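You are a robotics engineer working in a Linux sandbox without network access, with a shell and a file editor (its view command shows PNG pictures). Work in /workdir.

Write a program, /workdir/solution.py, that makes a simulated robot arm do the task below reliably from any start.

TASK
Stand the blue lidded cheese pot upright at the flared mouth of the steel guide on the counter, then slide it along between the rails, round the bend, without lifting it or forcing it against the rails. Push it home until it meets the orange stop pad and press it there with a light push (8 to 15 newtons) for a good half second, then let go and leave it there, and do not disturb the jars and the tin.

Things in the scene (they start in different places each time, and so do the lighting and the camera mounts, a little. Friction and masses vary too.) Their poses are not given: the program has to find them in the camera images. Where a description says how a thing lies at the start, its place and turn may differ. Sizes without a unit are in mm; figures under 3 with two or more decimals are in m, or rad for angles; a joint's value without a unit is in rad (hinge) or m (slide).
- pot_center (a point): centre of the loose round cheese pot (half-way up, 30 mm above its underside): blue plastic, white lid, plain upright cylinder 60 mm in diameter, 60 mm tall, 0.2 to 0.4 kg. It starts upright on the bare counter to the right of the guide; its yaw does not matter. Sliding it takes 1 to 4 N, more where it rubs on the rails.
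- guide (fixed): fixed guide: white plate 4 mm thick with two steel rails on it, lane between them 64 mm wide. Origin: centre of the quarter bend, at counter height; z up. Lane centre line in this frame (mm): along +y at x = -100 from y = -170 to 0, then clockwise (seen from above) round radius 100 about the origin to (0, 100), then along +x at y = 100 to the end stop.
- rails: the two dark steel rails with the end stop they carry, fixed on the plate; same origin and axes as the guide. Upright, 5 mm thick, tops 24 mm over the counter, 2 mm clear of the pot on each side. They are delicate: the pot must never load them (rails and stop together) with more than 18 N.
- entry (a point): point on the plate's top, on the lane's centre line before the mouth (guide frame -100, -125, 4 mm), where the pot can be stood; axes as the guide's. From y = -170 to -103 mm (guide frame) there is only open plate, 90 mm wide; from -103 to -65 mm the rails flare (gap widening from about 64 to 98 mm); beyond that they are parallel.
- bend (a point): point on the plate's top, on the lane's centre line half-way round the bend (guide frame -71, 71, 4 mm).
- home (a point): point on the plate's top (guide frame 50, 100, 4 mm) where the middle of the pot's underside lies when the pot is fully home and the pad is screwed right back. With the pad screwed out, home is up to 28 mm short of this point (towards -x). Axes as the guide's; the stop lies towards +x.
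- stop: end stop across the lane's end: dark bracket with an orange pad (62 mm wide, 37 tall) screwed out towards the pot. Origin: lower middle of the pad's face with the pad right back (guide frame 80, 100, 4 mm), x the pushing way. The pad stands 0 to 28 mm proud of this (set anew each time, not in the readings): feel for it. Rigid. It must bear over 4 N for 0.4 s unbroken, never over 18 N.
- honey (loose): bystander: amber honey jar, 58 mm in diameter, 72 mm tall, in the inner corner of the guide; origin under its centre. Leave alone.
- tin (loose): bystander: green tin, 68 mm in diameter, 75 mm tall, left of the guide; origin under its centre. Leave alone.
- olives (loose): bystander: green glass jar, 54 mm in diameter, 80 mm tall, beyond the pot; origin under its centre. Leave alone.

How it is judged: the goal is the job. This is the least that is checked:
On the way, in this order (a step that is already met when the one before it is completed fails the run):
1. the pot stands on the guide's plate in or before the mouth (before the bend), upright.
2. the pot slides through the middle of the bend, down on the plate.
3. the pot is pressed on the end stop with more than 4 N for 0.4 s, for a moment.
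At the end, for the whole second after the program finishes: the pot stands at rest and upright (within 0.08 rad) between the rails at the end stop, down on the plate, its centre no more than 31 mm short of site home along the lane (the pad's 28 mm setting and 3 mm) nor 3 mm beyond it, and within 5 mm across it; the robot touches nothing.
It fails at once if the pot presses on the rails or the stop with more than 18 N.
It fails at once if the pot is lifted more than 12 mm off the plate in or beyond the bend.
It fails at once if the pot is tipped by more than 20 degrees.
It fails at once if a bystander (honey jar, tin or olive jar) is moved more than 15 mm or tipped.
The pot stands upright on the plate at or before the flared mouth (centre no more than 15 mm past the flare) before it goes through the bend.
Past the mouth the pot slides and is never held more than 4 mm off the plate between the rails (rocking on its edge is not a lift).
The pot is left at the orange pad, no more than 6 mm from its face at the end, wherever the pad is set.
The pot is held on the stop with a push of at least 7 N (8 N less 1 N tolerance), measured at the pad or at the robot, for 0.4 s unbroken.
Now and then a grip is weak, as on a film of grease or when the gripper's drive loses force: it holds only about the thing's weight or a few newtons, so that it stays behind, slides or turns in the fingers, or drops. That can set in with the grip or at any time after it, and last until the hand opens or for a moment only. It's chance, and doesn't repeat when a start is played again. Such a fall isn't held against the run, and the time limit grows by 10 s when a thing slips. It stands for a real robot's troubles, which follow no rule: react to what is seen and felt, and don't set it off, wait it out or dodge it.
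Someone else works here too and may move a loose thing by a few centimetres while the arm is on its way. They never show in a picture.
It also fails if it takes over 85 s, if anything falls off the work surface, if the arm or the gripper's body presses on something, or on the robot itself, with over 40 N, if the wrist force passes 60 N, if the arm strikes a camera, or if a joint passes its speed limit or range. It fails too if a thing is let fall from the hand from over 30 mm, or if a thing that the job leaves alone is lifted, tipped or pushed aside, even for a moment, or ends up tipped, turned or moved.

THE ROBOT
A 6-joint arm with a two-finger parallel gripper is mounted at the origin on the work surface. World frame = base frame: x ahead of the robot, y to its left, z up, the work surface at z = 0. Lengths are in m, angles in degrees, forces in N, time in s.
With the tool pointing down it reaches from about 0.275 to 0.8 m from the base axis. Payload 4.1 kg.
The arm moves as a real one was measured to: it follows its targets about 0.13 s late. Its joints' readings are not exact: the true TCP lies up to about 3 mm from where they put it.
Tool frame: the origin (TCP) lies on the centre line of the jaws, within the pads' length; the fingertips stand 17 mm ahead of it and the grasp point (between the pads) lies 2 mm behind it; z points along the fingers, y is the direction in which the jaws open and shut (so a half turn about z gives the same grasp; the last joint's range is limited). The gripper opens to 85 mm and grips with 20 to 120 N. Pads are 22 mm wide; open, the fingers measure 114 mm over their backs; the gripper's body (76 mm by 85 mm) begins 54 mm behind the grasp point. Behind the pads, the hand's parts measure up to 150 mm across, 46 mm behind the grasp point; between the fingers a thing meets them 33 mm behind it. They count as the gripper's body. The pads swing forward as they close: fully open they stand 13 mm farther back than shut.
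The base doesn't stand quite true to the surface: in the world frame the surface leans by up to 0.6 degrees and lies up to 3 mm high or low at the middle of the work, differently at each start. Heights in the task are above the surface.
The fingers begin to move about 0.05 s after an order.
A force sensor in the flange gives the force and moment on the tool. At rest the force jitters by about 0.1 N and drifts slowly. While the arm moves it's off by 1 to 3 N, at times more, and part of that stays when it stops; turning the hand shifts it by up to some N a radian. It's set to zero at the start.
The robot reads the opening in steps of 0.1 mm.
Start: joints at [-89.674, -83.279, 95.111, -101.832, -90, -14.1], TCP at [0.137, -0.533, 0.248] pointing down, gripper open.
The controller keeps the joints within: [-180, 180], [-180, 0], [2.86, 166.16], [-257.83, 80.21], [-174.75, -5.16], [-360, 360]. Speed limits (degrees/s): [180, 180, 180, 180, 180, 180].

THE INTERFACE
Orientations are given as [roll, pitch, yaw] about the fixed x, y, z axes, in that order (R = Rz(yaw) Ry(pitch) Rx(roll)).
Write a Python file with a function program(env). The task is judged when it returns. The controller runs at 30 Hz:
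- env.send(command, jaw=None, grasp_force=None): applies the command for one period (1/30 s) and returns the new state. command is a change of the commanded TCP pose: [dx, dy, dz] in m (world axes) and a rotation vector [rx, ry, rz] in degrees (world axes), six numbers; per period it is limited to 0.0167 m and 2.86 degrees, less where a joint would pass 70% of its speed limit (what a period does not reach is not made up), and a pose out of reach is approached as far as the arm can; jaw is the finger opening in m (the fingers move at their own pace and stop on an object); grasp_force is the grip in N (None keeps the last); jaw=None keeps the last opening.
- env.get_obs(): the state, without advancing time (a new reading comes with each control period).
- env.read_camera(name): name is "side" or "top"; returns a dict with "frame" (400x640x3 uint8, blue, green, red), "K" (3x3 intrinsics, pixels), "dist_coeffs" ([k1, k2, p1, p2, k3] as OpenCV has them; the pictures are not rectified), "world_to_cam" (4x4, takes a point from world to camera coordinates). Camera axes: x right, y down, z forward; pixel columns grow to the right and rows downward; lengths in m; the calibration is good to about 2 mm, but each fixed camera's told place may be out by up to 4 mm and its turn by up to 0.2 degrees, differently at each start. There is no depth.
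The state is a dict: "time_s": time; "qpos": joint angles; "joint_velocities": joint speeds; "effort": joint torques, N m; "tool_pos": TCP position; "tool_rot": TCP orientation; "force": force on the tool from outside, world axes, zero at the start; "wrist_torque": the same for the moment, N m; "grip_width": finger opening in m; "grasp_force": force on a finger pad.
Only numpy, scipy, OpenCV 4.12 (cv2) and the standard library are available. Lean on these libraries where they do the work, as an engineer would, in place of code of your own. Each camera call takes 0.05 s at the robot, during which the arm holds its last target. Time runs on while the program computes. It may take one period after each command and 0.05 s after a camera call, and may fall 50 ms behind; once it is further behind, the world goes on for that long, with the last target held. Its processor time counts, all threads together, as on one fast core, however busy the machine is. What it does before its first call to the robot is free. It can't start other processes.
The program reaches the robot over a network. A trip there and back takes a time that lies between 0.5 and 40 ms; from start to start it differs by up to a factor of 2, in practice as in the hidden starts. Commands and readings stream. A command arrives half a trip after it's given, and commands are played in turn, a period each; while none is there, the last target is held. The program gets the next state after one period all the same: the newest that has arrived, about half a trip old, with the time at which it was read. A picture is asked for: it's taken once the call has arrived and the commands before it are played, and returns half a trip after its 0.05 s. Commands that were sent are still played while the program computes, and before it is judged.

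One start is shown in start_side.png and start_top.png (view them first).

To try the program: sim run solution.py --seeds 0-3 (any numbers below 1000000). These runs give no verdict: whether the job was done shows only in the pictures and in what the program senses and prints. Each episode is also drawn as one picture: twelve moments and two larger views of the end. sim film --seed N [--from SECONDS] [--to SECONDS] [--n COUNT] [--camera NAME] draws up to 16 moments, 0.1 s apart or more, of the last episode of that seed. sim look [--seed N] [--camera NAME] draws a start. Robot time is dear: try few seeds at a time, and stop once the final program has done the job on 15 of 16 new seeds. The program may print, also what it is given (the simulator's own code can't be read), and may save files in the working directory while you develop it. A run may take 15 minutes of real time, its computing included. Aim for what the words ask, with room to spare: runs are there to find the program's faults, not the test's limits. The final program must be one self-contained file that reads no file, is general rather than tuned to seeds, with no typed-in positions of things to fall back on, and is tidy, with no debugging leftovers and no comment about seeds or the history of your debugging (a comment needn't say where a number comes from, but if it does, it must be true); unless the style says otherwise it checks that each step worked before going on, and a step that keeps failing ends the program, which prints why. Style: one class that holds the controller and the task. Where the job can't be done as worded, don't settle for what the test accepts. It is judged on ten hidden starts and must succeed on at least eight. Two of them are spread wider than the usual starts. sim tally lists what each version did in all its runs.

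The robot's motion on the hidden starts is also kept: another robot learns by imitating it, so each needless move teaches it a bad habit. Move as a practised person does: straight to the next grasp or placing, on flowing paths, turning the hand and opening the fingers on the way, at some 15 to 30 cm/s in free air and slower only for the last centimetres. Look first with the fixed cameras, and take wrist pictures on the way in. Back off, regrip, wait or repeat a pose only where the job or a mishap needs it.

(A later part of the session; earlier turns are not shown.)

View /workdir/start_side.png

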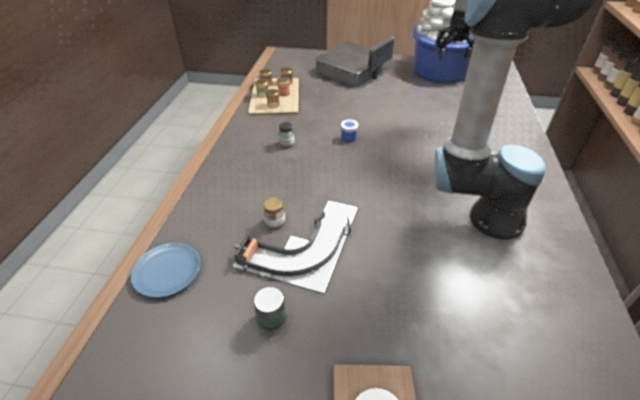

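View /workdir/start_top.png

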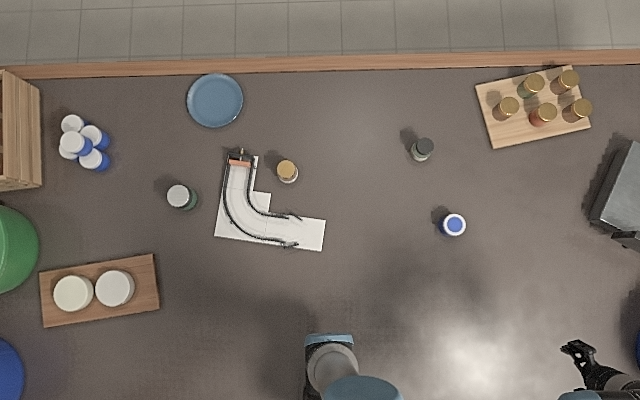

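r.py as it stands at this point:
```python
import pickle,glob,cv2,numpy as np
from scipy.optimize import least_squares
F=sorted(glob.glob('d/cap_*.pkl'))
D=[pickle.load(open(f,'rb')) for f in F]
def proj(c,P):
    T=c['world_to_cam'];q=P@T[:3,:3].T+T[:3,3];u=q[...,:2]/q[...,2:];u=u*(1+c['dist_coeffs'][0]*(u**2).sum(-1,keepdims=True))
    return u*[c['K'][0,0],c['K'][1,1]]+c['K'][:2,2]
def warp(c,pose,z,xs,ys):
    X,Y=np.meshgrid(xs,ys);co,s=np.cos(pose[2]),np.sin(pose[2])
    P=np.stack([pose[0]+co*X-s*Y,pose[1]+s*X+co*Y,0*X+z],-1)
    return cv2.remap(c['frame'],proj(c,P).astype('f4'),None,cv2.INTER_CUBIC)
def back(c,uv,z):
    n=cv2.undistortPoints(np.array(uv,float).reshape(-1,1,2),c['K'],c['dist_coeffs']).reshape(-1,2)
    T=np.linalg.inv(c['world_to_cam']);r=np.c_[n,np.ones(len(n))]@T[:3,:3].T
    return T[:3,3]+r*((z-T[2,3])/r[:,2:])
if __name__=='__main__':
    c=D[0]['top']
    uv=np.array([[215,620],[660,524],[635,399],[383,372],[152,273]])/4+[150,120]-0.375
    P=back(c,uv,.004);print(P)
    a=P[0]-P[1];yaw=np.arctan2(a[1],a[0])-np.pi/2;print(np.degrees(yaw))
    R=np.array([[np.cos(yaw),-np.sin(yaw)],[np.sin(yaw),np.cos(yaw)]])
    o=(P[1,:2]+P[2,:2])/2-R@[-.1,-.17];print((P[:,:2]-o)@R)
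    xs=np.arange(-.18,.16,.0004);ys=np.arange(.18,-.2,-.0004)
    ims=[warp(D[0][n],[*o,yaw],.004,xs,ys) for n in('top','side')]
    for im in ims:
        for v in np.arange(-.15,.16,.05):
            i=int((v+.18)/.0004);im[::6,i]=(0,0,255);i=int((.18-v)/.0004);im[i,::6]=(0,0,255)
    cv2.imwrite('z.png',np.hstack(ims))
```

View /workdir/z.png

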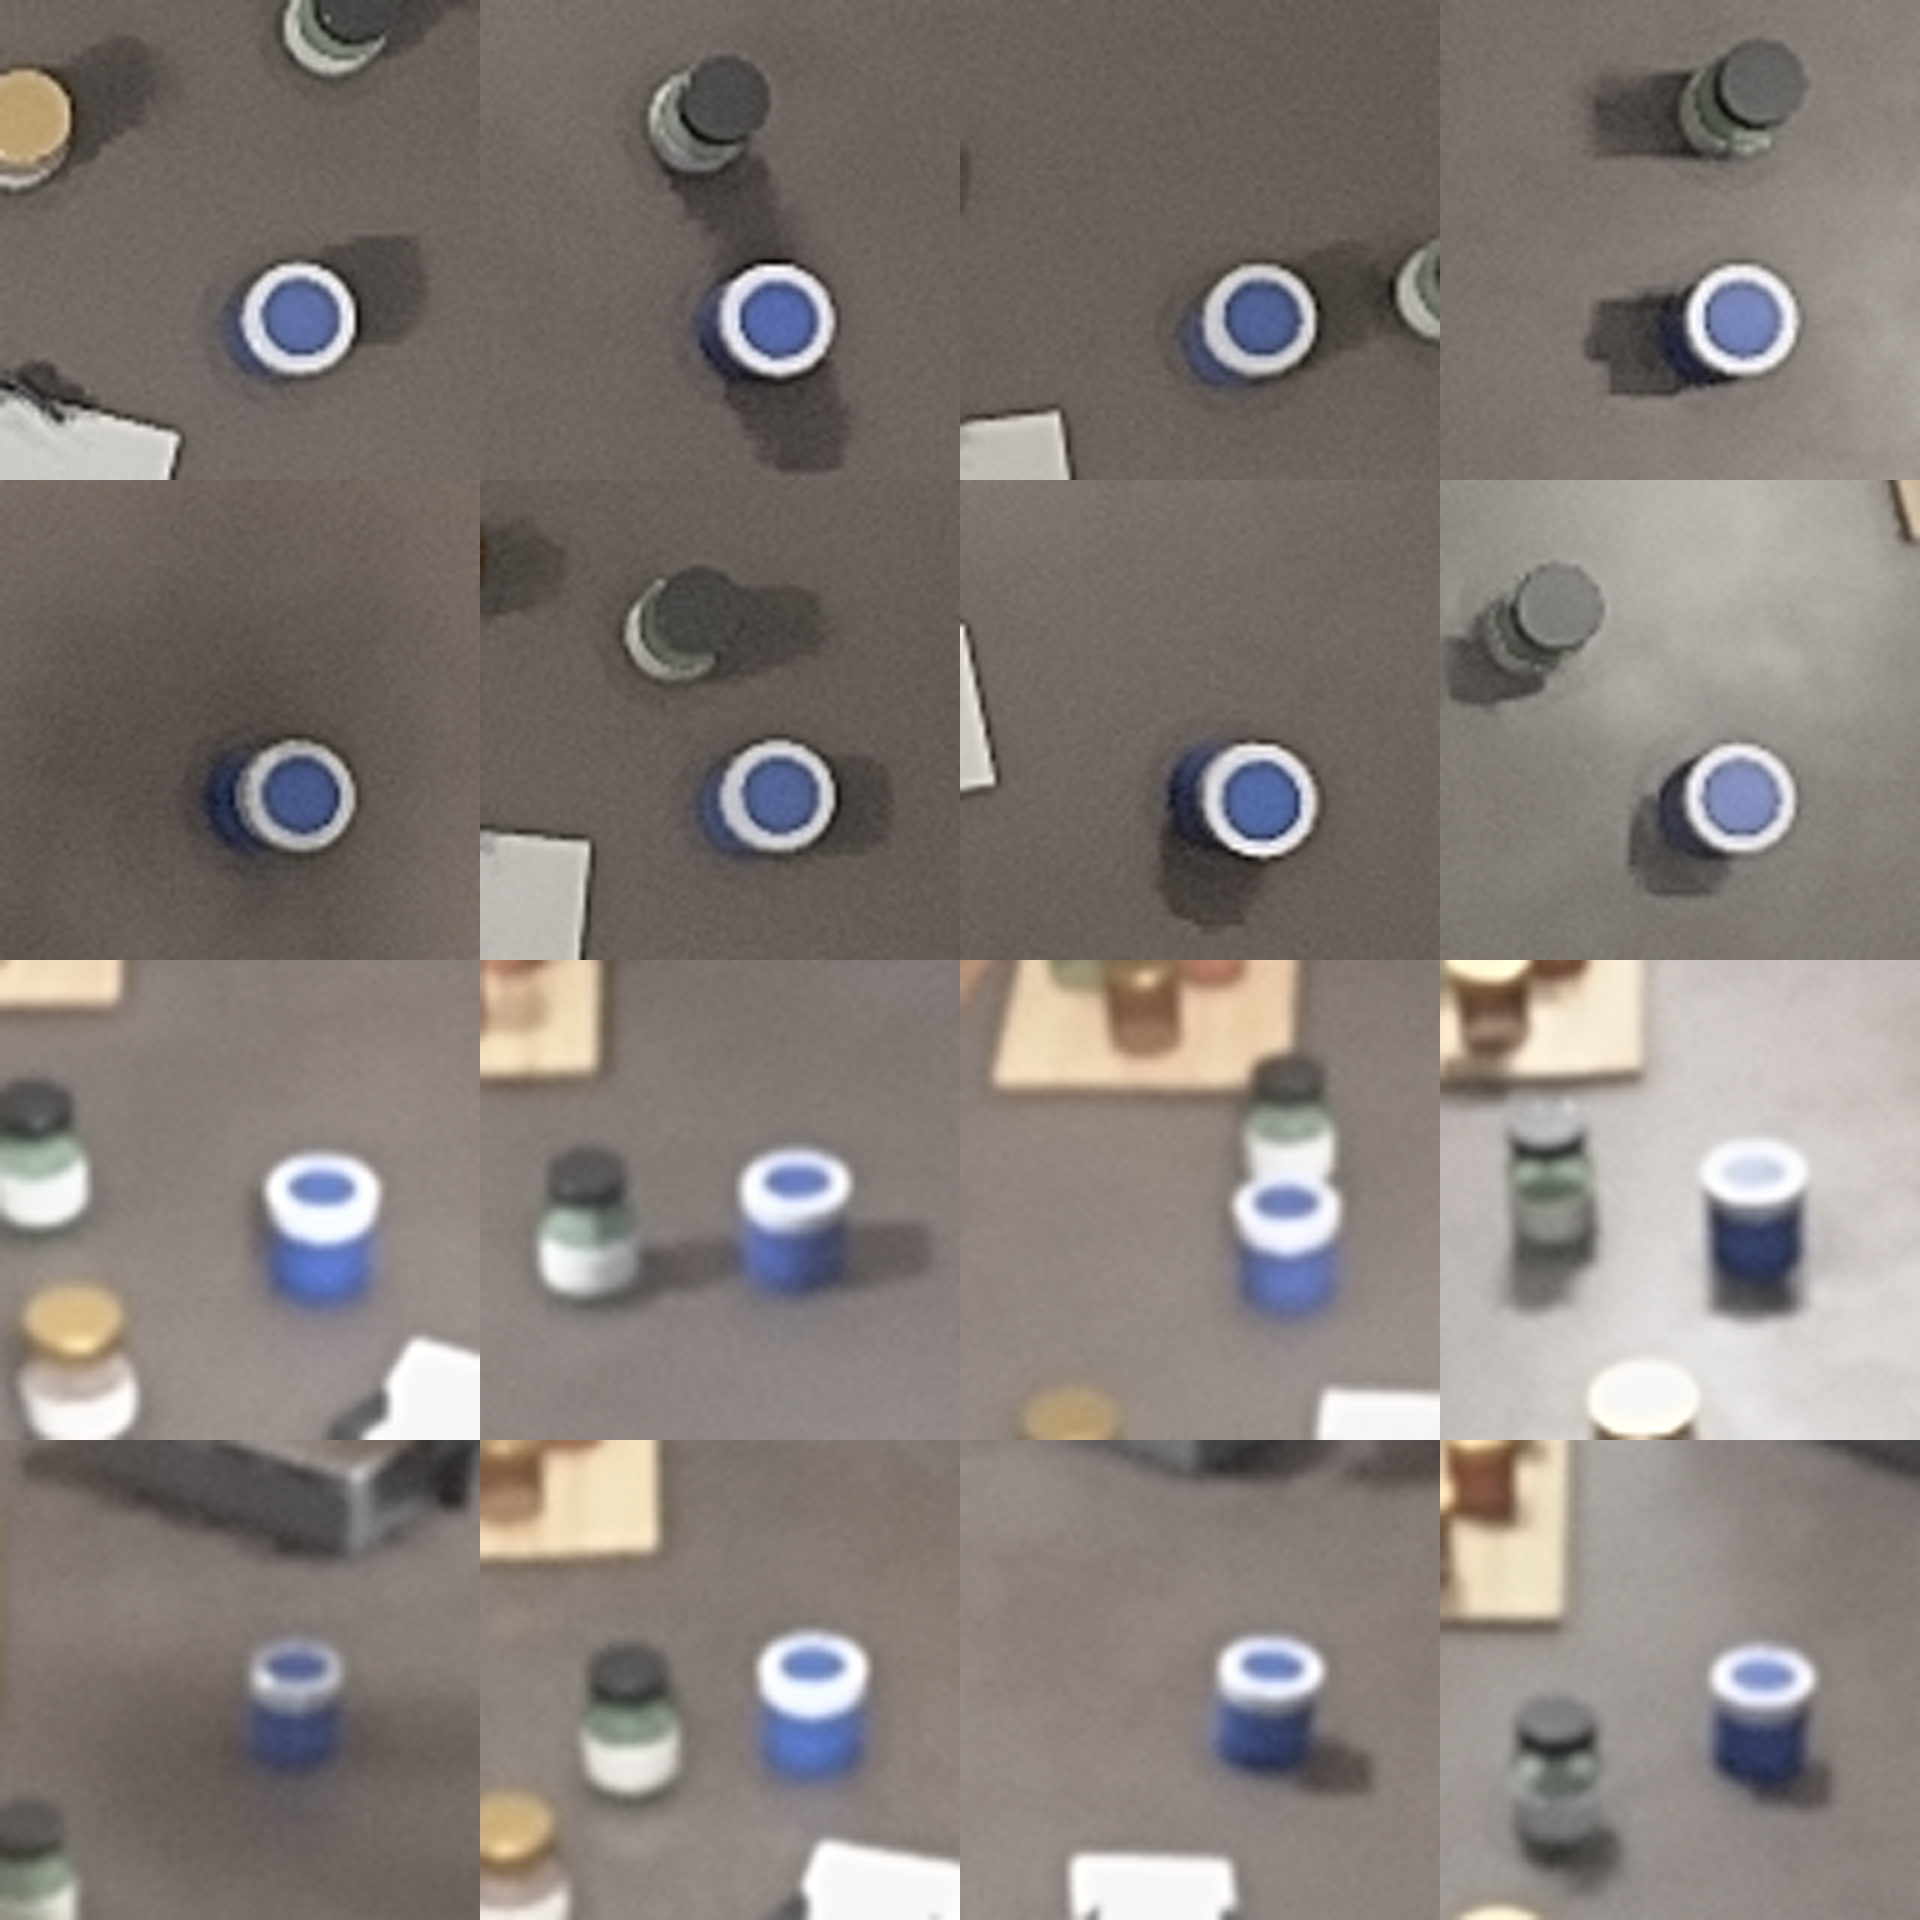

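```bash
cd /workdir; cat > vis.py <<'E'
import cv2, numpy as np
from scipy.optimize import least_squares
from scipy.ndimage import map_coordinates
PLATE=0.004; POT_R=.03; POT_H=.06
OUTLINE=np.array([(-145,-170),(-55,-170),(-55,0),(0,0),(0,55),(104,55),(104,145),(-145,145)])/1000
EDGES=np.array([(-140,-170,-60,-170),(-55,-165,-55,-128),(-46,0,-6,0),(0,6,0,36),(-10,145,-140,145),(-145,140,-145,15),(-145,-128,-145,-165)])/1000
class V:
    @staticmethod
    def turn(a):
        return np.array([[np.cos(a), -np.sin(a)], [np.sin(a), np.cos(a)]])
    @staticmethod
    def project(cam, xy, z):
        pts = np.column_stack([np.reshape(xy, (-1, 2)), np.full(np.size(xy) // 2, z)])
        T = cam["world_to_cam"]
        return cv2.projectPoints(pts, cv2.Rodrigues(T[:3, :3])[0], T[:3, 3], cam["K"], cam["dist_coeffs"])[0][:, 0]
    @staticmethod
    def unproject(cam, pixels, z):
        flat = cv2.undistortPoints(np.reshape(pixels, (-1, 1, 2)).astype(float), cam["K"], cam["dist_coeffs"])[:, 0]
        T = np.linalg.inv(cam["world_to_cam"])
        rays = np.column_stack([flat, np.ones(len(flat))]) @ T[:3, :3].T
        return (T[:3, 3] + rays * (z - T[2, 3]) / rays[:, 2:])[:, :2]
    @staticmethod
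    def plan_view(cam, image, corner, size, step, z):
        plane = np.array([[step, 0, corner[0]], [0, step, corner[1]], [0, 0, z], [0, 0, 1]])
        maps = cv2.initUndistortRectifyMap(cam["K"], cam["dist_coeffs"], np.linalg.inv(cam["world_to_cam"][:3] @ plane), np.eye(3), tuple(int(s / step) for s in size), cv2.CV_32FC1)
        return cv2.remap(image, *maps, cv2.INTER_LINEAR, borderMode=cv2.BORDER_REPLICATE)
    @staticmethod
    def lane(s):
        a=np.clip(s/0.1,0,np.pi/2)
        t=np.array([np.sin(a),np.cos(a)])
        return 0.1*np.array([-np.cos(a),np.sin(a)])+(s-0.1*a)*t,t
    def coarse(self,cam):
        step=.005;corner=np.array([.05,-.55]);n=48
        grey=cv2.GaussianBlur(cam['frame'].min(2).astype('f4'),(0,0),.8)
        view=self.plan_view(cam,np.log(grey+10),corner,(.95,1.25),step,PLATE)
        view-=cv2.GaussianBlur(view,(0,0),6)
        model=np.zeros((2*n+1,2*n+1),'f4')
        px=lambda p:np.round((np.array(p)/step+n)*16).astype(np.int32)
        m=np.zeros(model.shape,np.uint8)
        cv2.fillPoly(m,[px(OUTLINE)],255,cv2.LINE_AA,4)
        L=[self.lane(s) for s in np.linspace(-.1,.25,40)]
        cv2.polylines(m,[px([p+k*.0345*np.array([t[1],-t[0]]) for p,t in L]) for k in(-1,1)],False,0,1,cv2.LINE_AA,4)
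        model=m.astype('f4');model-=cv2.GaussianBlur(model,(0,0),6)
        best=(-1,)
        for yaw in range(-60,61,4):
            t=cv2.warpAffine(model,cv2.getRotationMatrix2D((n,n),-yaw,1),model.shape)
            _,sc,_,at=cv2.minMaxLoc(cv2.matchTemplate(view,t,cv2.TM_CCOEFF_NORMED))
            if sc>best[0]:best=(sc,np.r_[corner+(np.array(at)+n)*step,np.radians(yaw)])
        return best
    def fine(self,cam,pose):
        pts=[];nor=[]
        for a,b in EDGES.reshape(-1,2,2):
            l=np.linalg.norm(b-a);k=int(l/.004)
            pts+=list(np.linspace(a,b,k));nor+=[np.array([b[1]-a[1],a[0]-b[0]])/l]*k
        pts=np.array(pts);nor=np.array(nor)
        grey=cv2.cvtColor(cam['frame'],cv2.COLOR_BGR2GRAY).astype(float)
        for reach in(.012,.006):
            off=np.arange(-reach,reach+1e-9,.0005)
            g=pts[:,None]+off[:,None]*nor[:,None]
            w=g@self.turn(pose[2]).T+pose[:2]
            uv=self.project(cam,w,PLATE)
            prof=map_coordinates(grey,uv.T[::-1],order=1).reshape(len(pts),-1)
            fall=-np.gradient(cv2.GaussianBlur(prof,(9,1),2),axis=1)
            wt=np.maximum(fall-.5*fall.max(1,keepdims=True),0)**2+1e-12
            seen=(w*wt[...,None]).sum(1)/wt.sum(1)[:,None]
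            ok=fall.max(1)>2
            def res(q):
                return (((((seen-q[:2])@self.turn(q[2]))-pts)*nor).sum(1)-q[3])[ok]*1000
            r=least_squares(res,np.r_[pose[:3],0],loss='cauchy',f_scale=.7,x_scale=[.001,.001,.01,.001])
            pose=r.x
        return pose,np.sum(abs(r.fun)<1.5)/len(pts),np.median(abs(r.fun))
    @staticmethod
    def blue(frame):
        f=frame.astype('f4')
        return np.clip((f[...,0]-np.maximum(f[...,1],f[...,2])-4)/(f[...,0]+25)/.3,0,1)
    def pot(self,cam,near,z,reach):
        """z = underside"""
        step=.001;ring=np.array([(np.cos(a),np.sin(a)) for a in np.linspace(0,2*np.pi,32,endpoint=False)])
        n=55
        def outline(r,*zs):
            p=np.vstack([self.unproject(cam,self.project(cam,near+r*ring,z+h),z+.03) for h in zs])
            return cv2.convexHull(np.round(((p-near)/step+n)*16).astype(np.int32))
        n=int(abs(outline(POT_R,0,POT_H)/16-n).max())+8
        m=np.zeros((2*n+1,2*n+1),np.uint8)
        for r,zs,v in((.029,(0,.05),255),(POT_R,(.05,POT_H),0),(.02,(POT_H,),255)):
            cv2.fillConvexPoly(m,outline(r,*zs),v,cv2.LINE_AA,4)
        m=cv2.GaussianBlur(m.astype('f4'),(0,0),2)
        half=reach+n*step
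        view=self.plan_view(cam,self.blue(cam['frame']),near-half,(2*half+step,)*2,step,z+.03)
        _,sc,_,at=cv2.minMaxLoc(cv2.matchTemplate(view,m,cv2.TM_CCOEFF_NORMED))
        return near-reach+np.array(at)*step,sc
    def lid(self,cam,near):
        step=.003;corner=np.array([.15,-.75])
        view=self.plan_view(cam,cam['frame'],corner,(.75,.95),step,POT_H)
        b=self.blue(view);w=view.min(2).astype('f4')/255
        r=np.hypot(*np.mgrid[-12:13,-12:13])*step
        mean=lambda im,k:cv2.filter2D(im,-1,(k/k.sum()).astype('f4'))
        disc=r<.017;ring=(r>.022)&(r<.028)
        sc=np.maximum(mean(b,disc)-mean(b,ring),0)*np.maximum(mean(w,ring)-mean(w,disc),0)
        _,s,_,at=cv2.minMaxLoc(sc)
        c=corner+np.array(at)*step
        s2=sc.copy();cv2.circle(s2,at,12,0,-1)
        view=self.plan_view(cam,cam['frame'][...,2].astype('f4'),c-.03,(.0605,.0605),.0005,POT_H)
        pol=cv2.warpPolar(view,(52,48),(60,60),52,cv2.INTER_LINEAR)
        rise=np.gradient(cv2.GaussianBlur(pol,(7,1),1.5),axis=1)[:,28:]
        rad=(rise.argmax(1)+28)*.0005;a=np.arange(48)*2*np.pi/48
        P=c+rad[:,None]*np.c_[np.cos(a),np.sin(a)]
        f=least_squares(lambda q:np.linalg.norm(P-q[:2],axis=1)-q[2],np.r_[c,.02],loss='cauchy',f_scale=.001)
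        return f.x,s,s2.max()
if __name__=='__main__':
    from r import D,warp
    import time
    np.set_printoptions(precision=1,suppress=True,linewidth=200)
    v=V();ims=[]
    for d in D:
        t=time.process_time();sc,p=v.coarse(d['top']);t1=time.process_time()-t
        a,fa,ma=v.fine(d['top'],p);b,fb,mb=v.fine(d['side'],a);a2=v.fine(d['top2'],p)[0];t2=time.process_time()-t
        k=np.array([1e3,1e3,57.3,1e3])
        l,s,s2=v.lid(d['top'],None)
        pt,st=v.pot(d['top'],l[:2],0,.05);ps,ss=v.pot(d['side'],l[:2],0,.05)
        print('%.2f'%sc,a*k,(b-a)*k,'%.2f %.2f %.2f %.2f'%(fa,ma,fb,mb),'| lid',l*1e3,'%.2f %.2f'%(s,s2),(pt-l[:2])*1e3,'%.2f'%st,(ps-l[:2])*1e3,'%.2f'%ss,'t %.2f %.2f %.2f'%(t1,t2,time.process_time()-t))
E
python3 vis.py
```

```text
0.56 [492.7 201.4  12.9   0.2] [ 1.1 -5.  -0.   2.1] 1.00 0.35 1.00 0.23 | lid [ 550.9 -310.7   21.5] 0.33 0.02 [-1.  1.] 0.96 [-1. -1.] 0.94 t 0.03 0.06 0.10
0.57 [545.6 -16.2 -14.    0.7] [-0.7  1.4  0.1  1.9] 1.00 0.30 0.99 0.29 | lid [ 514.4 -227.4   21.7] 0.36 0.01 [-1.  1.] 0.96 [-2.  8.] 0.95 t 0.02 0.05 0.08
0.57 [525.1  27.   -6.3  -0. ] [2.  0.8 0.1 2.5] 1.00 0.36 1.00 0.31 | lid [ 374.3 -360.7   21.4] 0.35 0.02 [0. 0.] 0.96 [3. 8.] 0.94 t 0.02 0.05 0.08
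0.49 [603.9  56.9   2.4   0.3] [ 2.5  5.3 -0.3  2.1] 1.00 0.27 0.97 0.43 | lid [ 518.6 -367.    21.4] 0.37 0.02 [0. 1.] 0.94 [3. 9.] 0.94 t 0.02 0.05 0.08
0.67 [568.3 -29.4 -12.1   0.2] [ 0.9 -1.4  0.   1.6] 1.00 0.35 0.95 0.38 | lid [ 490.8 -327.1   21.6] 0.36 0.01 [-1.  0.] 0.92 [ 0. -2.] 0.92 t 0.02 0.05 0.08
0.62 [594.5  -8.8 -11.7   0.4] [ 1.3  2.4 -0.2  1.6] 1.00 0.30 0.99 0.24 | lid [ 431.9 -476.8   21.7] 0.44 0.04 [ 0. -0.] 0.96 [ 1. 11.] 0.94 t 0.02 0.05 0.08
0.51 [586.4  76.6  -7.8   0.4] [ 3.3  0.2 -0.1  1.7] 1.00 0.31 1.00 0.35 | lid [ 529.5 -301.4   21.4] 0.44 0.01 [0. 0.] 0.93 [6. 4.] 0.93 t 0.02 0.05 0.08
0.66 [534.2  -2.5  -3.4   0.4] [-0.1 -1.  -0.1  2.1] 1.00 0.37 0.92 0.31 | lid [ 528.3 -435.4   21.3] 0.36 0.03 [-1.  0.] 0.90 [-3. -1.] 0.93 t 0.02 0.05 0.08
0.63 [629.3   9.3   7.9   0.2] [-4.2  9.9  0.2  1.4] 1.00 0.33 0.91 0.31 | lid [ 644.8 -269.9   21.5] 0.36 0.01 [0. 1.] 0.94 [-6. 16.] 0.94 t 0.02 0.05 0.08
0.62 [589.5  74.3   8.2   0.4] [-0.3 -4.3 -0.1  2.1] 1.00 0.33 0.99 0.39 | lid [ 417.6 -389.2   21.5] 0.34 0.02 [0. 0.] 0.89 [-1. -8.] 0.87 t 0.02 0.05 0.08
0.63 [564.1  47.7 -10.    0.4] [ 5.3  0.6 -0.1  2.1] 1.00 0.34 1.00 0.28 | lid [ 427.3 -388.4   21.4] 0.33 0.02 [-1.  0.] 0.94 [5. 3.] 0.93 t 0.02 0.05 0.08
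0.55 [535.1  20.5  -9.1   0.2] [ 3.4 -7.  -0.1  2.1] 1.00 0.37 0.83 0.52 | lid [ 584.8 -300.4   21.6] 0.29 0.03 [0. 0.] 0.93 [ 4. -6.] 0.82 t 0.02 0.05 0.08
0.60 [527.2 -48.8 -13.4  -0.1] [10.   1.9 -0.   1.3] 1.00 0.34 0.97 0.23 | lid [ 485.4 -491.3   21.7] 0.33 0.03 [ 0. -0.] 0.95 [11. -0.] 0.93 t 0.02 0.05 0.08
0.65 [615.6 -30.   -6.8   0.4] [-5.4 -3.  -0.1  2.3] 1.00 0.34 0.98 0.42 | lid [ 560.6 -289.    21.6] 0.34 0.01 [0. 1.] 0.95 [-6.  2.] 0.94 t 0.02 0.05 0.08
0.50 [517.2 -90.1  10.5   0.4] [ 4.4 -3.5 -0.1  1.9] 1.00 0.33 0.90 0.45 | lid [ 397.7 -412.1   21.5] 0.43 0.02 [0. 0.] 0.92 [ 6. -3.] 0.94 t 0.02 0.05 0.08
0.53 [554.4  -9.3 -12.9   0. ] [-1.   1.8 -0.3  0.8] 1.00 0.38 0.90 0.41 | lid [ 541.2 -368.2   21.7] 0.19 0.01 [-1.  0.] 0.87 [-2.  8.] 0.92 t 0.02 0.05 0.08
```

```bash
cd /workdir; (sed '/^if __name__/,$d' vis.py; cat <<'E'
import pickle,time
def program(env):
    v=V();log=[];pics=[]
    top=env.read_camera('top');side=env.read_camera('side')
    g=v.fine(top,v.coarse(top)[1])[0];pot=v.lid(top,None)[0][:2]
    gs=v.fine(side,g)[0];sh=(gs[:2]-g[:2])*[.5,.3];g[:2]+=sh;pot=pot+sh
    S={'o':env.get_obs()};cmd=S['o']['tool_pos'].copy();yaw=[S['o']['tool_rot'][2]]
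    def step(p,tag,dy=0,**k):
        d=np.array(p)-cmd;cmd[:]=p
        S['o']=env.send([*d,0,0,dy],**k);log.append((tag,cmd.copy(),S['o']))
    def move(p,T,tag,dy=0):
        a=cmd.copy();n=int(T*30);last=0
        for i in range(1,n+1):
            u=i/n;u=u**3*(10-15*u+6*u*u);step(a+(np.array(p)-a)*u,tag,dy*(u-last));last=u
    def hold(n,tag,**k):
        for i in range(n):step(cmd.copy(),tag,**k)
    def snap(): pics.append((S['o'],env.read_camera('top'),env.read_camera('side')))
    F=lambda n=5:np.mean([l[2]['force'] for l in log[-n:]],0)
    R=v.turn(g[2]);W=lambda p:g[:2]+R@p
    move([*pot,.11],2.2,'app',np.degrees(g[2])-yaw[0]);hold(10,'h');snap()
    move([*pot,.075],.5,'down');hold(5,'h');snap()
    move([*pot,.041],.6,'down');hold(12,'h');f0=F();snap()
    hold(25,'close',jaw=0.,grasp_force=60);snap()
    move([*pot,.066],.6,'lift');hold(15,'h');snap()
    e=W([-.1,-.135]);move([*e,.066],2,'carry');hold(10,'h');snap()
    move([*e,.054],.5,'lower');hold(10,'h');f1=F()
    while S['o']['force'][2]-f1[2]<7 and cmd[2]>.03:step(cmd-[0,0,.0001],'touch')
    hold(15,'h');snap()
    fz=f0[2]+1.5;s=-.135;off=0;b=f1.copy()
    for i in range(900):
        f=S['o']['force']-b;p,t=v.lane(s);tw=R@t;n=np.array([tw[1],-tw[0]])
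        if -f[:2]@tw>9 or s>.22:break
        s+=(.03 if s<.17 else .006)/30
        fn=f[:2]@n;off+=np.sign(fn)*max(abs(fn)-1.5,0)*.00004
        step([*(W(v.lane(s)[0])+n*off),cmd[2]+np.clip((S['o']['force'][2]-fz)*.00002,-.0002,.0002)],'slide')
        if i==150:snap()
    hold(30,'press');snap();hold(20,'open',jaw=.076);snap();move(cmd+[0,0,.08],.8,'up');hold(5,'h');snap()
    pickle.dump(dict(log=log,pics=pics,g=g,gs=gs,pot=pot,top=top,side=side),open('d/exp_%d.pkl'%time.time_ns(),'wb'))
E
) > exp.py; sim run exp.py --seeds 0-2; python3 -c "import matplotlib; print(matplotlib.__version__)"; ls pics
```

```text
seed 0: stopped at 27.22 s: the force at the wrist passed 60 N (27.22 s)
  peaks (forces smoothed over 0.04 s; joint_speed as a share of its limit): {'wrist_N': 61.13, 'joint_speed': 0.26}
seed 1: ran (32.77 s)
  peaks (forces smoothed over 0.04 s; joint_speed as a share of its limit): {'wrist_N': 19.65, 'joint_speed': 0.24}
seed 2: ran (17.27 s)
  peaks (forces smoothed over 0.04 s; joint_speed as a share of its limit): {'wrist_N': 28.97, 'joint_speed': 0.16}; upsets: ['pot was moved 19 mm at 1.5 s']
seed 0 drawn, picture: /workdir/pics/film_33_0.png
seed 1 drawn, picture: /workdir/pics/film_33_1.png
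seed 2 drawn, picture: /workdir/pics/film_33_2.png
3 run
film_33_0.png
film_33_1.png
film_33_2.png
look_2.png
Traceback (most recent call last):
  File "<string>", line 1, in <module>
    import matplotlib; print(matplotlib.__version__)
    ^^^^^^^^^^^^^^^^^
ModuleNotFoundError: No module named 'matplotlib'
```

View /workdir/pics/film_33_0.png

```bash
cd /workdir; cat > p.py <<'E'
import pickle,glob,numpy as np,cv2,sys
np.set_printoptions(precision=1,suppress=True,linewidth=200,sign=' ',floatmode='fixed')
F=sorted(glob.glob('d/exp_*'));print(F)
d=pickle.load(open(F[0],'rb'));g=d['g'];c,s=np.cos(g[2]),np.sin(g[2]);R=np.array([[c,-s,0],[s,c,0],[0,0,1]]);o=np.r_[g[:2],0]
for i,(t,cmd,ob) in enumerate(d['log']):
    if i%4==0: print(t,'%.2f'%ob['time_s'],(cmd-o)@R*1e3,(ob['tool_pos']-cmd)@R*1e3,ob['force']@R,'%.1f %.1f'%(ob['grip_width']*1e3,ob['grasp_force']))
ims=[]
for o,t,s in d['pics']:
    ims.append(np.vstack([cv2.resize(t['frame'][70:290,230:450],(380,380),interpolation=cv2.INTER_CUBIC),cv2.resize(s['frame'][80:250,230:400],(380,380),interpolation=cv2.INTER_CUBIC)]))
ims=(ims+[ims[0]*0]*3)[:10]
cv2.imwrite('z.png',np.vstack([np.hstack(ims[:5]),np.hstack(ims[5:])]))
E
python3 p.py
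```

View /workdir/z.png

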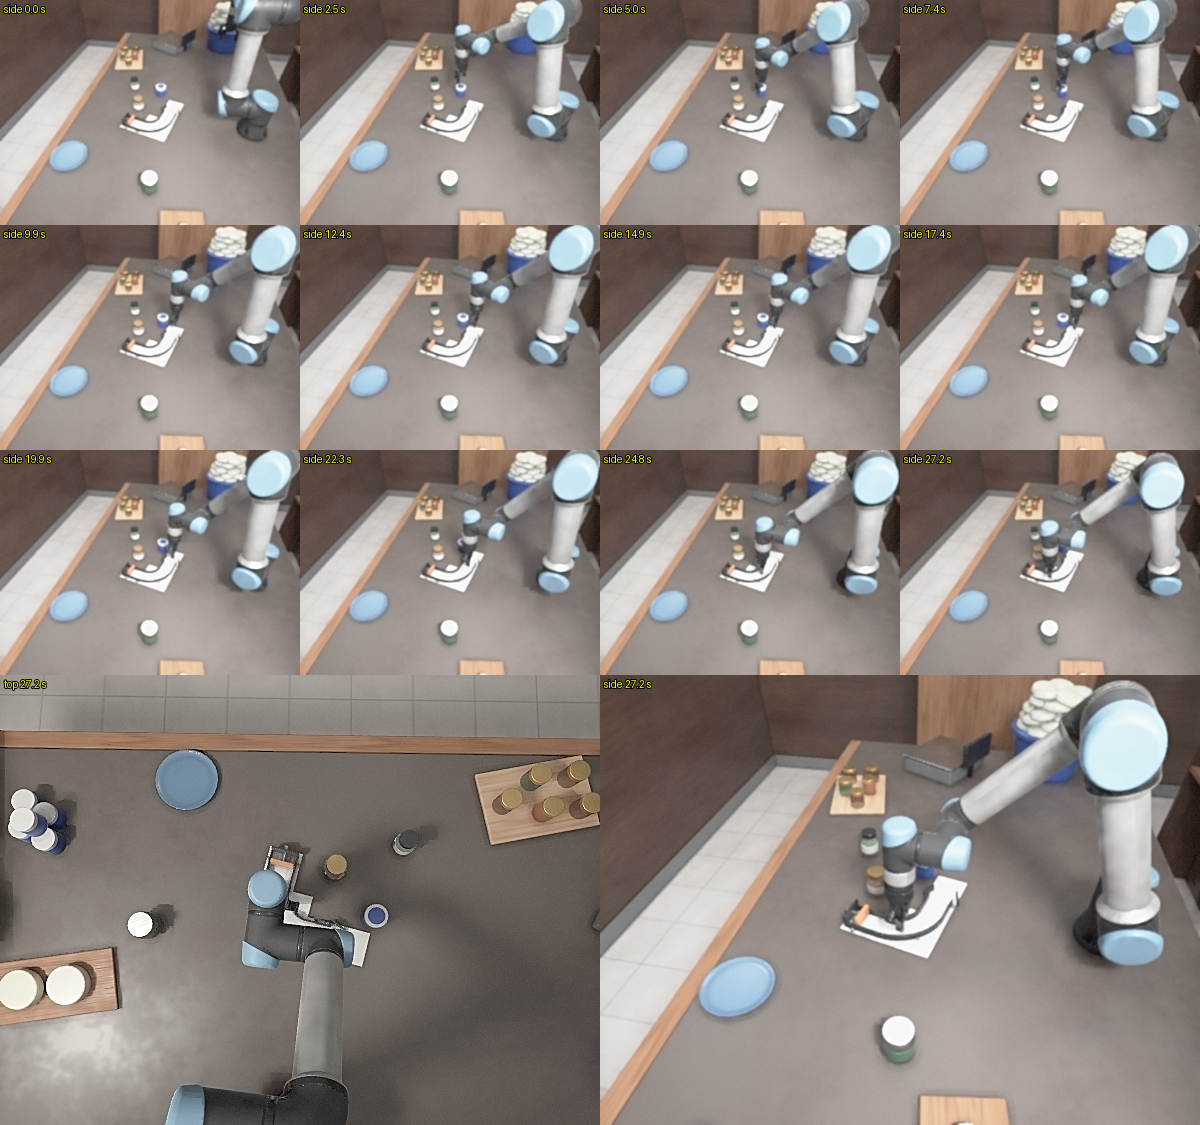

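```text
['d/exp_1799216740165605759.pkl', 'd/exp_1799216749366036800.pkl']
app 0.14 [-342.0 -606.7  248.3] [-0.0 -0.0  0.0] [ 0.0  0.1 -0.0] 85.4 0.0
app 0.28 [-340.9 -606.3  247.8] [-0.9 -0.4  0.5] [-0.4 -0.3  0.1] 85.4 0.0
app 0.41 [-336.3 -604.4  245.5] [-3.8 -1.6  1.9] [-0.9 -0.1 -0.4] 85.4 0.0
app 0.54 [-326.5 -600.3  240.6] [-8.2 -3.5  4.1] [ 0.1 -0.9  0.8] 85.4 0.0
app 0.68 [-311.0 -593.8  232.9] [-13.1  -5.6   6.6] [-0.8  0.5 -0.8] 85.4 0.0
app 0.81 [-289.8 -585.0  222.3] [-18.0  -7.7   9.0] [-0.3 -0.3  2.9] 85.4 0.0
app 0.94 [-263.8 -574.2  209.4] [-22.2  -9.5  11.1] [-1.6 -0.3  1.3] 85.4 0.0
app 1.07 [-234.3 -562.0  194.7] [-25.3 -10.9  12.7] [-0.4 -1.5  1.1] 85.4 0.0
app 1.21 [-203.1 -549.0  179.2] [-27.0 -11.6  13.5] [-2.3 -1.3  0.4] 85.4 0.0
app 1.34 [-171.8 -536.0  163.6] [-27.1 -11.7  13.6] [ 0.3 -0.8 -2.1] 85.4 0.0
app 1.48 [-142.4 -523.8  148.9] [-25.7 -11.0  12.9] [ 0.5  0.8 -2.9] 85.4 0.0
app 1.61 [-116.4 -513.0  136.0] [-22.8  -9.8  11.4] [ 1.1  0.9 -0.0] 85.4 0.0
app 1.74 [ -95.2 -504.2  125.4] [-18.8  -8.0   9.4] [-0.3 -0.5 -0.5] 85.4 0.0
app 1.88 [ -79.6 -497.7  117.7] [-14.0  -5.9   6.9] [ 0.1 -0.1  1.1] 85.4 0.0
app 2.01 [ -69.8 -493.7  112.8] [-9.0 -3.7  4.4] [-2.1  1.4 -1.1] 85.4 0.0
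app 2.14 [ -65.2 -491.8  110.5] [-4.5 -1.8  2.2] [-0.4  0.8  0.1] 85.4 0.0
app 2.27 [ -64.2 -491.3  110.0] [-1.3 -0.5  0.6] [-0.5  1.2  0.1] 85.4 0.0
h 2.41 [ -64.2 -491.3  110.0] [-0.2 -0.0  0.0] [-0.7  0.8  0.5] 85.4 0.0
h 2.54 [ -64.2 -491.3  110.0] [-0.0 -0.0  0.0] [-0.5  1.0 -0.1] 85.4 0.0
down 2.78 [ -64.2 -491.3  109.9] [ 0.0 -0.0  0.1] [-0.5  0.9 -0.2] 85.4 0.0
down 2.92 [ -64.2 -491.3  102.7] [ 0.1 -0.1  6.2] [-0.3  1.5  0.4] 85.4 0.0
down 3.05 [ -64.2 -491.3   86.1] [ 0.2 -0.1 13.6] [-0.2 -0.2  1.3] 85.4 0.0
down 3.18 [ -64.2 -491.3   75.7] [ 0.0 -0.0  9.0] [ 0.3  0.6  0.5] 85.4 0.0
h 3.32 [ -64.2 -491.3   75.0] [-0.1  0.1  1.4] [ 0.0  0.6  0.5] 85.4 0.0
down 3.56 [ -64.2 -491.3   74.9] [-0.0  0.0  0.1] [ 0.4  0.6  0.4] 85.4 0.0
down 3.69 [ -64.2 -491.3   70.4] [ 0.0 -0.0  3.9] [ 0.2  0.9  1.3] 85.4 0.0
down 3.83 [ -64.2 -491.3   58.0] [ 0.1 -0.1 10.2] [-0.6  1.6  1.2] 85.4 0.0
down 3.96 [ -64.2 -491.3   45.6] [ 0.1 -0.0 10.5] [-0.1  1.2  0.2] 85.4 0.0
down 4.09 [ -64.2 -491.3   41.1] [-0.0  0.0  4.4] [ 0.7  0.7  0.1] 85.4 0.0
h 4.22 [ -64.2 -491.3   41.0] [-0.1  0.1  0.5] [-0.5  1.5  0.7] 85.4 0.0
h 4.36 [ -64.2 -491.3   41.0] [-0.0  0.0  0.0] [ 0.1  1.2  0.8] 85.4 0.0
h 4.49 [ -64.2 -491.3   41.0] [-0.0  0.0  0.0] [ 0.4  1.9  1.2] 85.4 0.0
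close 4.72 [ -64.2 -491.3   41.0] [ 0.0 -0.0  0.0] [ 0.5  1.4  1.2] 79.9 0.0
close 4.86 [ -64.2 -491.3   41.0] [ 0.0 -0.3  0.2] [ 0.3  0.0  2.3] 61.4 0.7
close 4.99 [ -64.2 -491.3   41.0] [ 0.3 -0.4  0.8] [-2.4  2.3  9.8] 54.6 58.8
close 5.12 [ -64.2 -491.3   41.0] [ 0.3 -0.4  0.8] [-1.9  2.2  9.8] 54.6 58.8
close 5.26 [ -64.2 -491.3   41.0] [ 0.3 -0.4  0.9] [-2.1  2.3  9.6] 54.6 58.8
close 5.39 [ -64.2 -491.3   41.0] [ 0.3 -0.4  0.9] [-2.0  2.0  9.6] 54.6 58.8
lift 5.63 [ -64.2 -491.3   41.3] [ 0.3 -0.4  0.6] [-2.3  2.0  9.6] 54.6 58.8
lift 5.77 [ -64.2 -491.3   46.2] [-0.0 -0.0 -4.0] [-0.1  0.5 -2.5] 54.5 60.9
lift 5.90 [ -64.2 -491.3   56.1] [-0.2  0.2 -8.5] [-0.6  1.1 -3.5] 54.5 60.9
lift 6.03 [ -64.2 -491.3   64.1] [-0.1  0.1 -7.2] [-1.1  1.8 -2.5] 54.5 60.9
lift 6.17 [ -64.2 -491.3   66.0] [-0.1  0.1 -2.3] [-0.1  1.0 -2.7] 54.5 61.0
h 6.30 [ -64.2 -491.3   66.0] [-0.1  0.1 -0.5] [ 1.0  0.6 -3.9] 54.5 60.9
h 6.43 [ -64.2 -491.3   66.0] [-0.1  0.1 -0.3] [ 0.7  0.4 -3.6] 54.5 60.9
h 6.57 [ -64.2 -491.3   66.0] [-0.1  0.1 -0.3] [ 0.1  0.8 -3.8] 54.5 60.9
carry 6.81 [ -64.2 -491.3   66.0] [-0.1  0.1 -0.3] [ 0.5  0.1 -3.7] 54.5 60.9
carry 6.94 [ -64.3 -489.5   66.0] [ 0.0 -1.4 -0.3] [ 0.2  0.9 -3.5] 54.5 60.9
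carry 7.08 [ -65.1 -481.8   66.0] [ 0.4 -6.2 -0.4] [ 0.0  0.2 -3.9] 54.5 60.9
carry 7.21 [ -66.7 -465.8   66.0] [  1.2 -13.3  -0.3] [-0.2  0.3 -2.5] 54.5 60.9
carry 7.34 [ -69.2 -440.8   66.0] [  2.0 -21.0  -0.3] [-2.2  0.2 -3.4] 54.5 60.9
carry 7.47 [ -72.6 -407.5   66.0] [  2.8 -28.2  -0.3] [ 0.3 -1.2 -2.3] 54.5 60.9
carry 7.61 [ -76.6 -367.8   66.0] [  3.5 -33.9  -0.2] [ 0.8 -0.5 -0.7] 54.5 60.9
carry 7.74 [ -81.0 -324.3   66.0] [  4.0 -37.3  -0.2] [ 0.1 -0.2 -4.1] 54.5 60.9
carry 7.88 [ -85.4 -280.0   66.0] [  4.2 -38.2  -0.2] [-1.2 -0.9 -2.7] 54.5 60.9
carry 8.01 [ -89.6 -238.0   66.0] [  4.0 -36.3  -0.2] [-0.3  1.2 -1.1] 54.5 60.9
carry 8.14 [ -93.3 -201.2   66.0] [  3.5 -32.1  -0.2] [-0.5  1.0 -2.1] 54.5 60.9
carry 8.28 [ -96.3 -171.9   66.0] [  2.8 -25.8  -0.2] [-0.9  1.1 -2.8] 54.5 60.9
carry 8.41 [ -98.4 -151.4   66.0] [  1.9 -18.3  -0.2] [ 0.9  1.6 -3.1] 54.5 60.9
carry 8.54 [ -99.5 -139.7   66.0] [  1.0 -10.7  -0.2] [ 0.5  1.8 -3.7] 54.5 60.9
carry 8.68 [-100.0 -135.4   66.0] [ 0.3 -4.3 -0.2] [-0.2  2.3 -2.9] 54.5 60.9
h 8.81 [-100.0 -135.0   66.0] [-0.1 -0.7 -0.2] [ 0.9 -0.2 -2.8] 54.5 60.9
h 8.94 [-100.0 -135.0   66.0] [-0.2 -0.0 -0.2] [ 0.4  0.7 -3.1] 54.5 60.9
h 9.07 [-100.0 -135.0   66.0] [-0.2  0.1 -0.2] [ 0.1  0.7 -2.8] 54.5 60.9
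lower 9.32 [-100.0 -135.0   65.3] [-0.2  0.1  0.4] [ 0.1  0.6 -3.0] 54.5 60.9
lower 9.45 [-100.0 -135.0   60.7] [-0.1  0.0  3.5] [-0.2  0.6 -2.3] 54.5 60.9
lower 9.58 [-100.0 -135.0   55.5] [-0.1  0.0  4.2] [ 0.2  1.1 -3.1] 54.5 60.9
lower 9.72 [-100.0 -135.0   54.0] [-0.3  0.1  1.3] [ 0.6  1.1 -2.1] 54.5 60.9
h 9.85 [-100.0 -135.0   54.0] [-0.2  0.1 -0.1] [-0.6  1.1 -2.8] 54.5 60.9
h 9.98 [-100.0 -135.0   54.0] [-0.2  0.1 -0.2] [-0.8  1.1 -3.1] 54.5 60.9
touch 10.12 [-100.0 -135.0   53.8] [-0.2  0.1 -0.0] [-0.3  0.9 -3.2] 54.5 60.9
touch 10.25 [-100.0 -135.0   53.4] [-0.2  0.1  0.1] [-0.4  0.4 -3.3] 54.5 60.9
touch 10.38 [-100.0 -135.0   53.0] [-0.2  0.1  0.1] [-0.7  1.5 -2.7] 54.5 60.9
touch 10.52 [-100.0 -135.0   52.6] [-0.2  0.1  0.1] [-0.3  0.9 -3.3] 54.5 60.9
touch 10.65 [-100.0 -135.0   52.2] [-0.2  0.1  0.1] [-0.1  1.0 -3.1] 54.5 60.9
touch 10.78 [-100.0 -135.0   51.8] [-0.2  0.1  0.1] [-0.1  1.2 -2.9] 54.5 60.9
touch 10.92 [-100.0 -135.0   51.4] [-0.2  0.1  0.1] [-0.0  0.4 -2.7] 54.5 60.9
touch 11.05 [-100.0 -135.0   51.0] [-0.2  0.1  0.1] [ 0.2  0.7 -2.9] 54.5 60.9
touch 11.18 [-100.0 -135.0   50.6] [-0.2  0.1  0.1] [ 0.3  0.8 -2.6] 54.5 60.9
touch 11.32 [-100.0 -135.0   50.2] [-0.2  0.1  0.1] [-0.2  0.9 -2.0] 54.5 60.9
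touch 11.45 [-100.0 -135.0   49.8] [-0.2  0.1  0.1] [-0.4  0.4 -2.5] 54.5 60.9
touch 11.58 [-100.0 -135.0   49.4] [-0.2  0.1  0.1] [ 0.1  0.6 -3.3] 54.5 60.9
touch 11.72 [-100.0 -135.0   49.0] [-0.2  0.1  0.1] [ 0.1  0.8 -2.4] 54.5 60.9
touch 11.85 [-100.0 -135.0   48.6] [-0.2  0.1  0.1] [ 0.4  0.9 -2.1] 54.5 60.9
touch 11.98 [-100.0 -135.0   48.2] [-0.2  0.0  0.2] [-0.6  1.1 -0.0] 54.5 61.4
touch 12.12 [-100.0 -135.0   47.8] [-0.0  0.0  0.4] [-2.0  1.8  4.6] 54.5 62.0
h 12.25 [-100.0 -135.0   47.8] [ 0.1 -0.0  0.3] [-3.1  2.0  8.2] 54.5 62.4
h 12.38 [-100.0 -135.0   47.8] [ 0.1 -0.0  0.3] [-3.4  1.7  8.2] 54.5 62.4
h 12.52 [-100.0 -135.0   47.8] [ 0.1 -0.0  0.3] [-3.5  1.8  8.3] 54.5 62.4
slide 12.76 [-100.0 -134.0   47.9] [ 0.2 -1.0  0.2] [-3.5  1.4  8.5] 54.5 62.4
slide 12.89 [-100.1 -130.0   48.1] [ 0.2 -3.4  0.1] [-0.6  0.0  1.5] 54.5 61.4
slide 13.03 [-100.1 -126.0   48.1] [ 0.1 -4.1  0.2] [ -2.4 -11.4   2.9] 54.5 61.9
press 13.16 [-100.1 -126.0   48.1] [ 0.1 -3.1  0.5] [ -5.7 -26.2   3.9] 54.5 62.8
press 13.29 [-100.1 -126.0   48.1] [ 0.1 -3.0  0.6] [ -5.9 -27.4   4.3] 54.5 62.9
press 13.43 [-100.1 -126.0   48.1] [ 0.1 -3.0  0.6] [ -5.9 -27.8   4.1] 54.5 62.9
press 13.56 [-100.1 -126.0   48.1] [ 0.1 -3.0  0.6] [ -5.9 -27.9   4.1] 54.5 62.9
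press 13.69 [-100.1 -126.0   48.1] [ 0.1 -3.0  0.6] [ -6.0 -27.9   4.1] 54.5 62.9
press 13.82 [-100.1 -126.0   48.1] [ 0.1 -3.0  0.6] [ -5.9 -28.2   4.0] 54.5 62.9
press 13.96 [-100.1 -126.0   48.1] [ 0.1 -3.0  0.6] [ -5.8 -27.3   4.1] 54.5 62.9
open 14.20 [-100.1 -126.0   48.1] [ 0.1 -2.9  0.5] [-10.2 -20.1   6.6] 55.9 16.8
open 14.33 [-100.1 -126.0   48.1] [-0.0 -0.2  0.0] [-0.6  1.6  0.2] 74.3 0.0
open 14.47 [-100.1 -126.0   48.1] [-0.0 -0.0  0.0] [-0.7  1.2  0.2] 75.9 0.0
open 14.60 [-100.1 -126.0   48.1] [ 0.0 -0.0  0.0] [-0.2  1.0 -0.1] 75.9 0.0
open 14.73 [-100.1 -126.0   48.1] [-0.0  0.0 -0.0] [-0.6  1.0  0.2] 75.9 0.0
up 14.97 [-100.1 -126.0   48.5] [-0.0  0.0 -0.4] [-0.3  0.6 -0.0] 75.9 0.0
up 15.11 [-100.1 -126.0   56.3] [-0.1  0.0 -6.6] [-1.9  1.1 -0.8] 75.9 0.0
up 15.24 [-100.1 -126.0   75.8] [ -0.2   0.0 -16.2] [-1.2  1.5 -1.5] 75.9 0.0
up 15.38 [-100.1 -126.0  100.3] [  0.0  -0.0 -20.8] [-1.4  2.4  0.5] 75.9 0.0
up 15.51 [-100.1 -126.0  119.8] [  0.2  -0.1 -17.0] [-1.9  2.0  0.4] 75.9 0.0
up 15.64 [-100.1 -126.0  127.7] [ 0.3 -0.1 -7.5] [-0.3  0.9  1.1] 75.9 0.0
h 15.78 [-100.1 -126.0  128.1] [ 0.2 -0.0 -1.1] [-0.3  1.6 -0.3] 75.9 0.0
```

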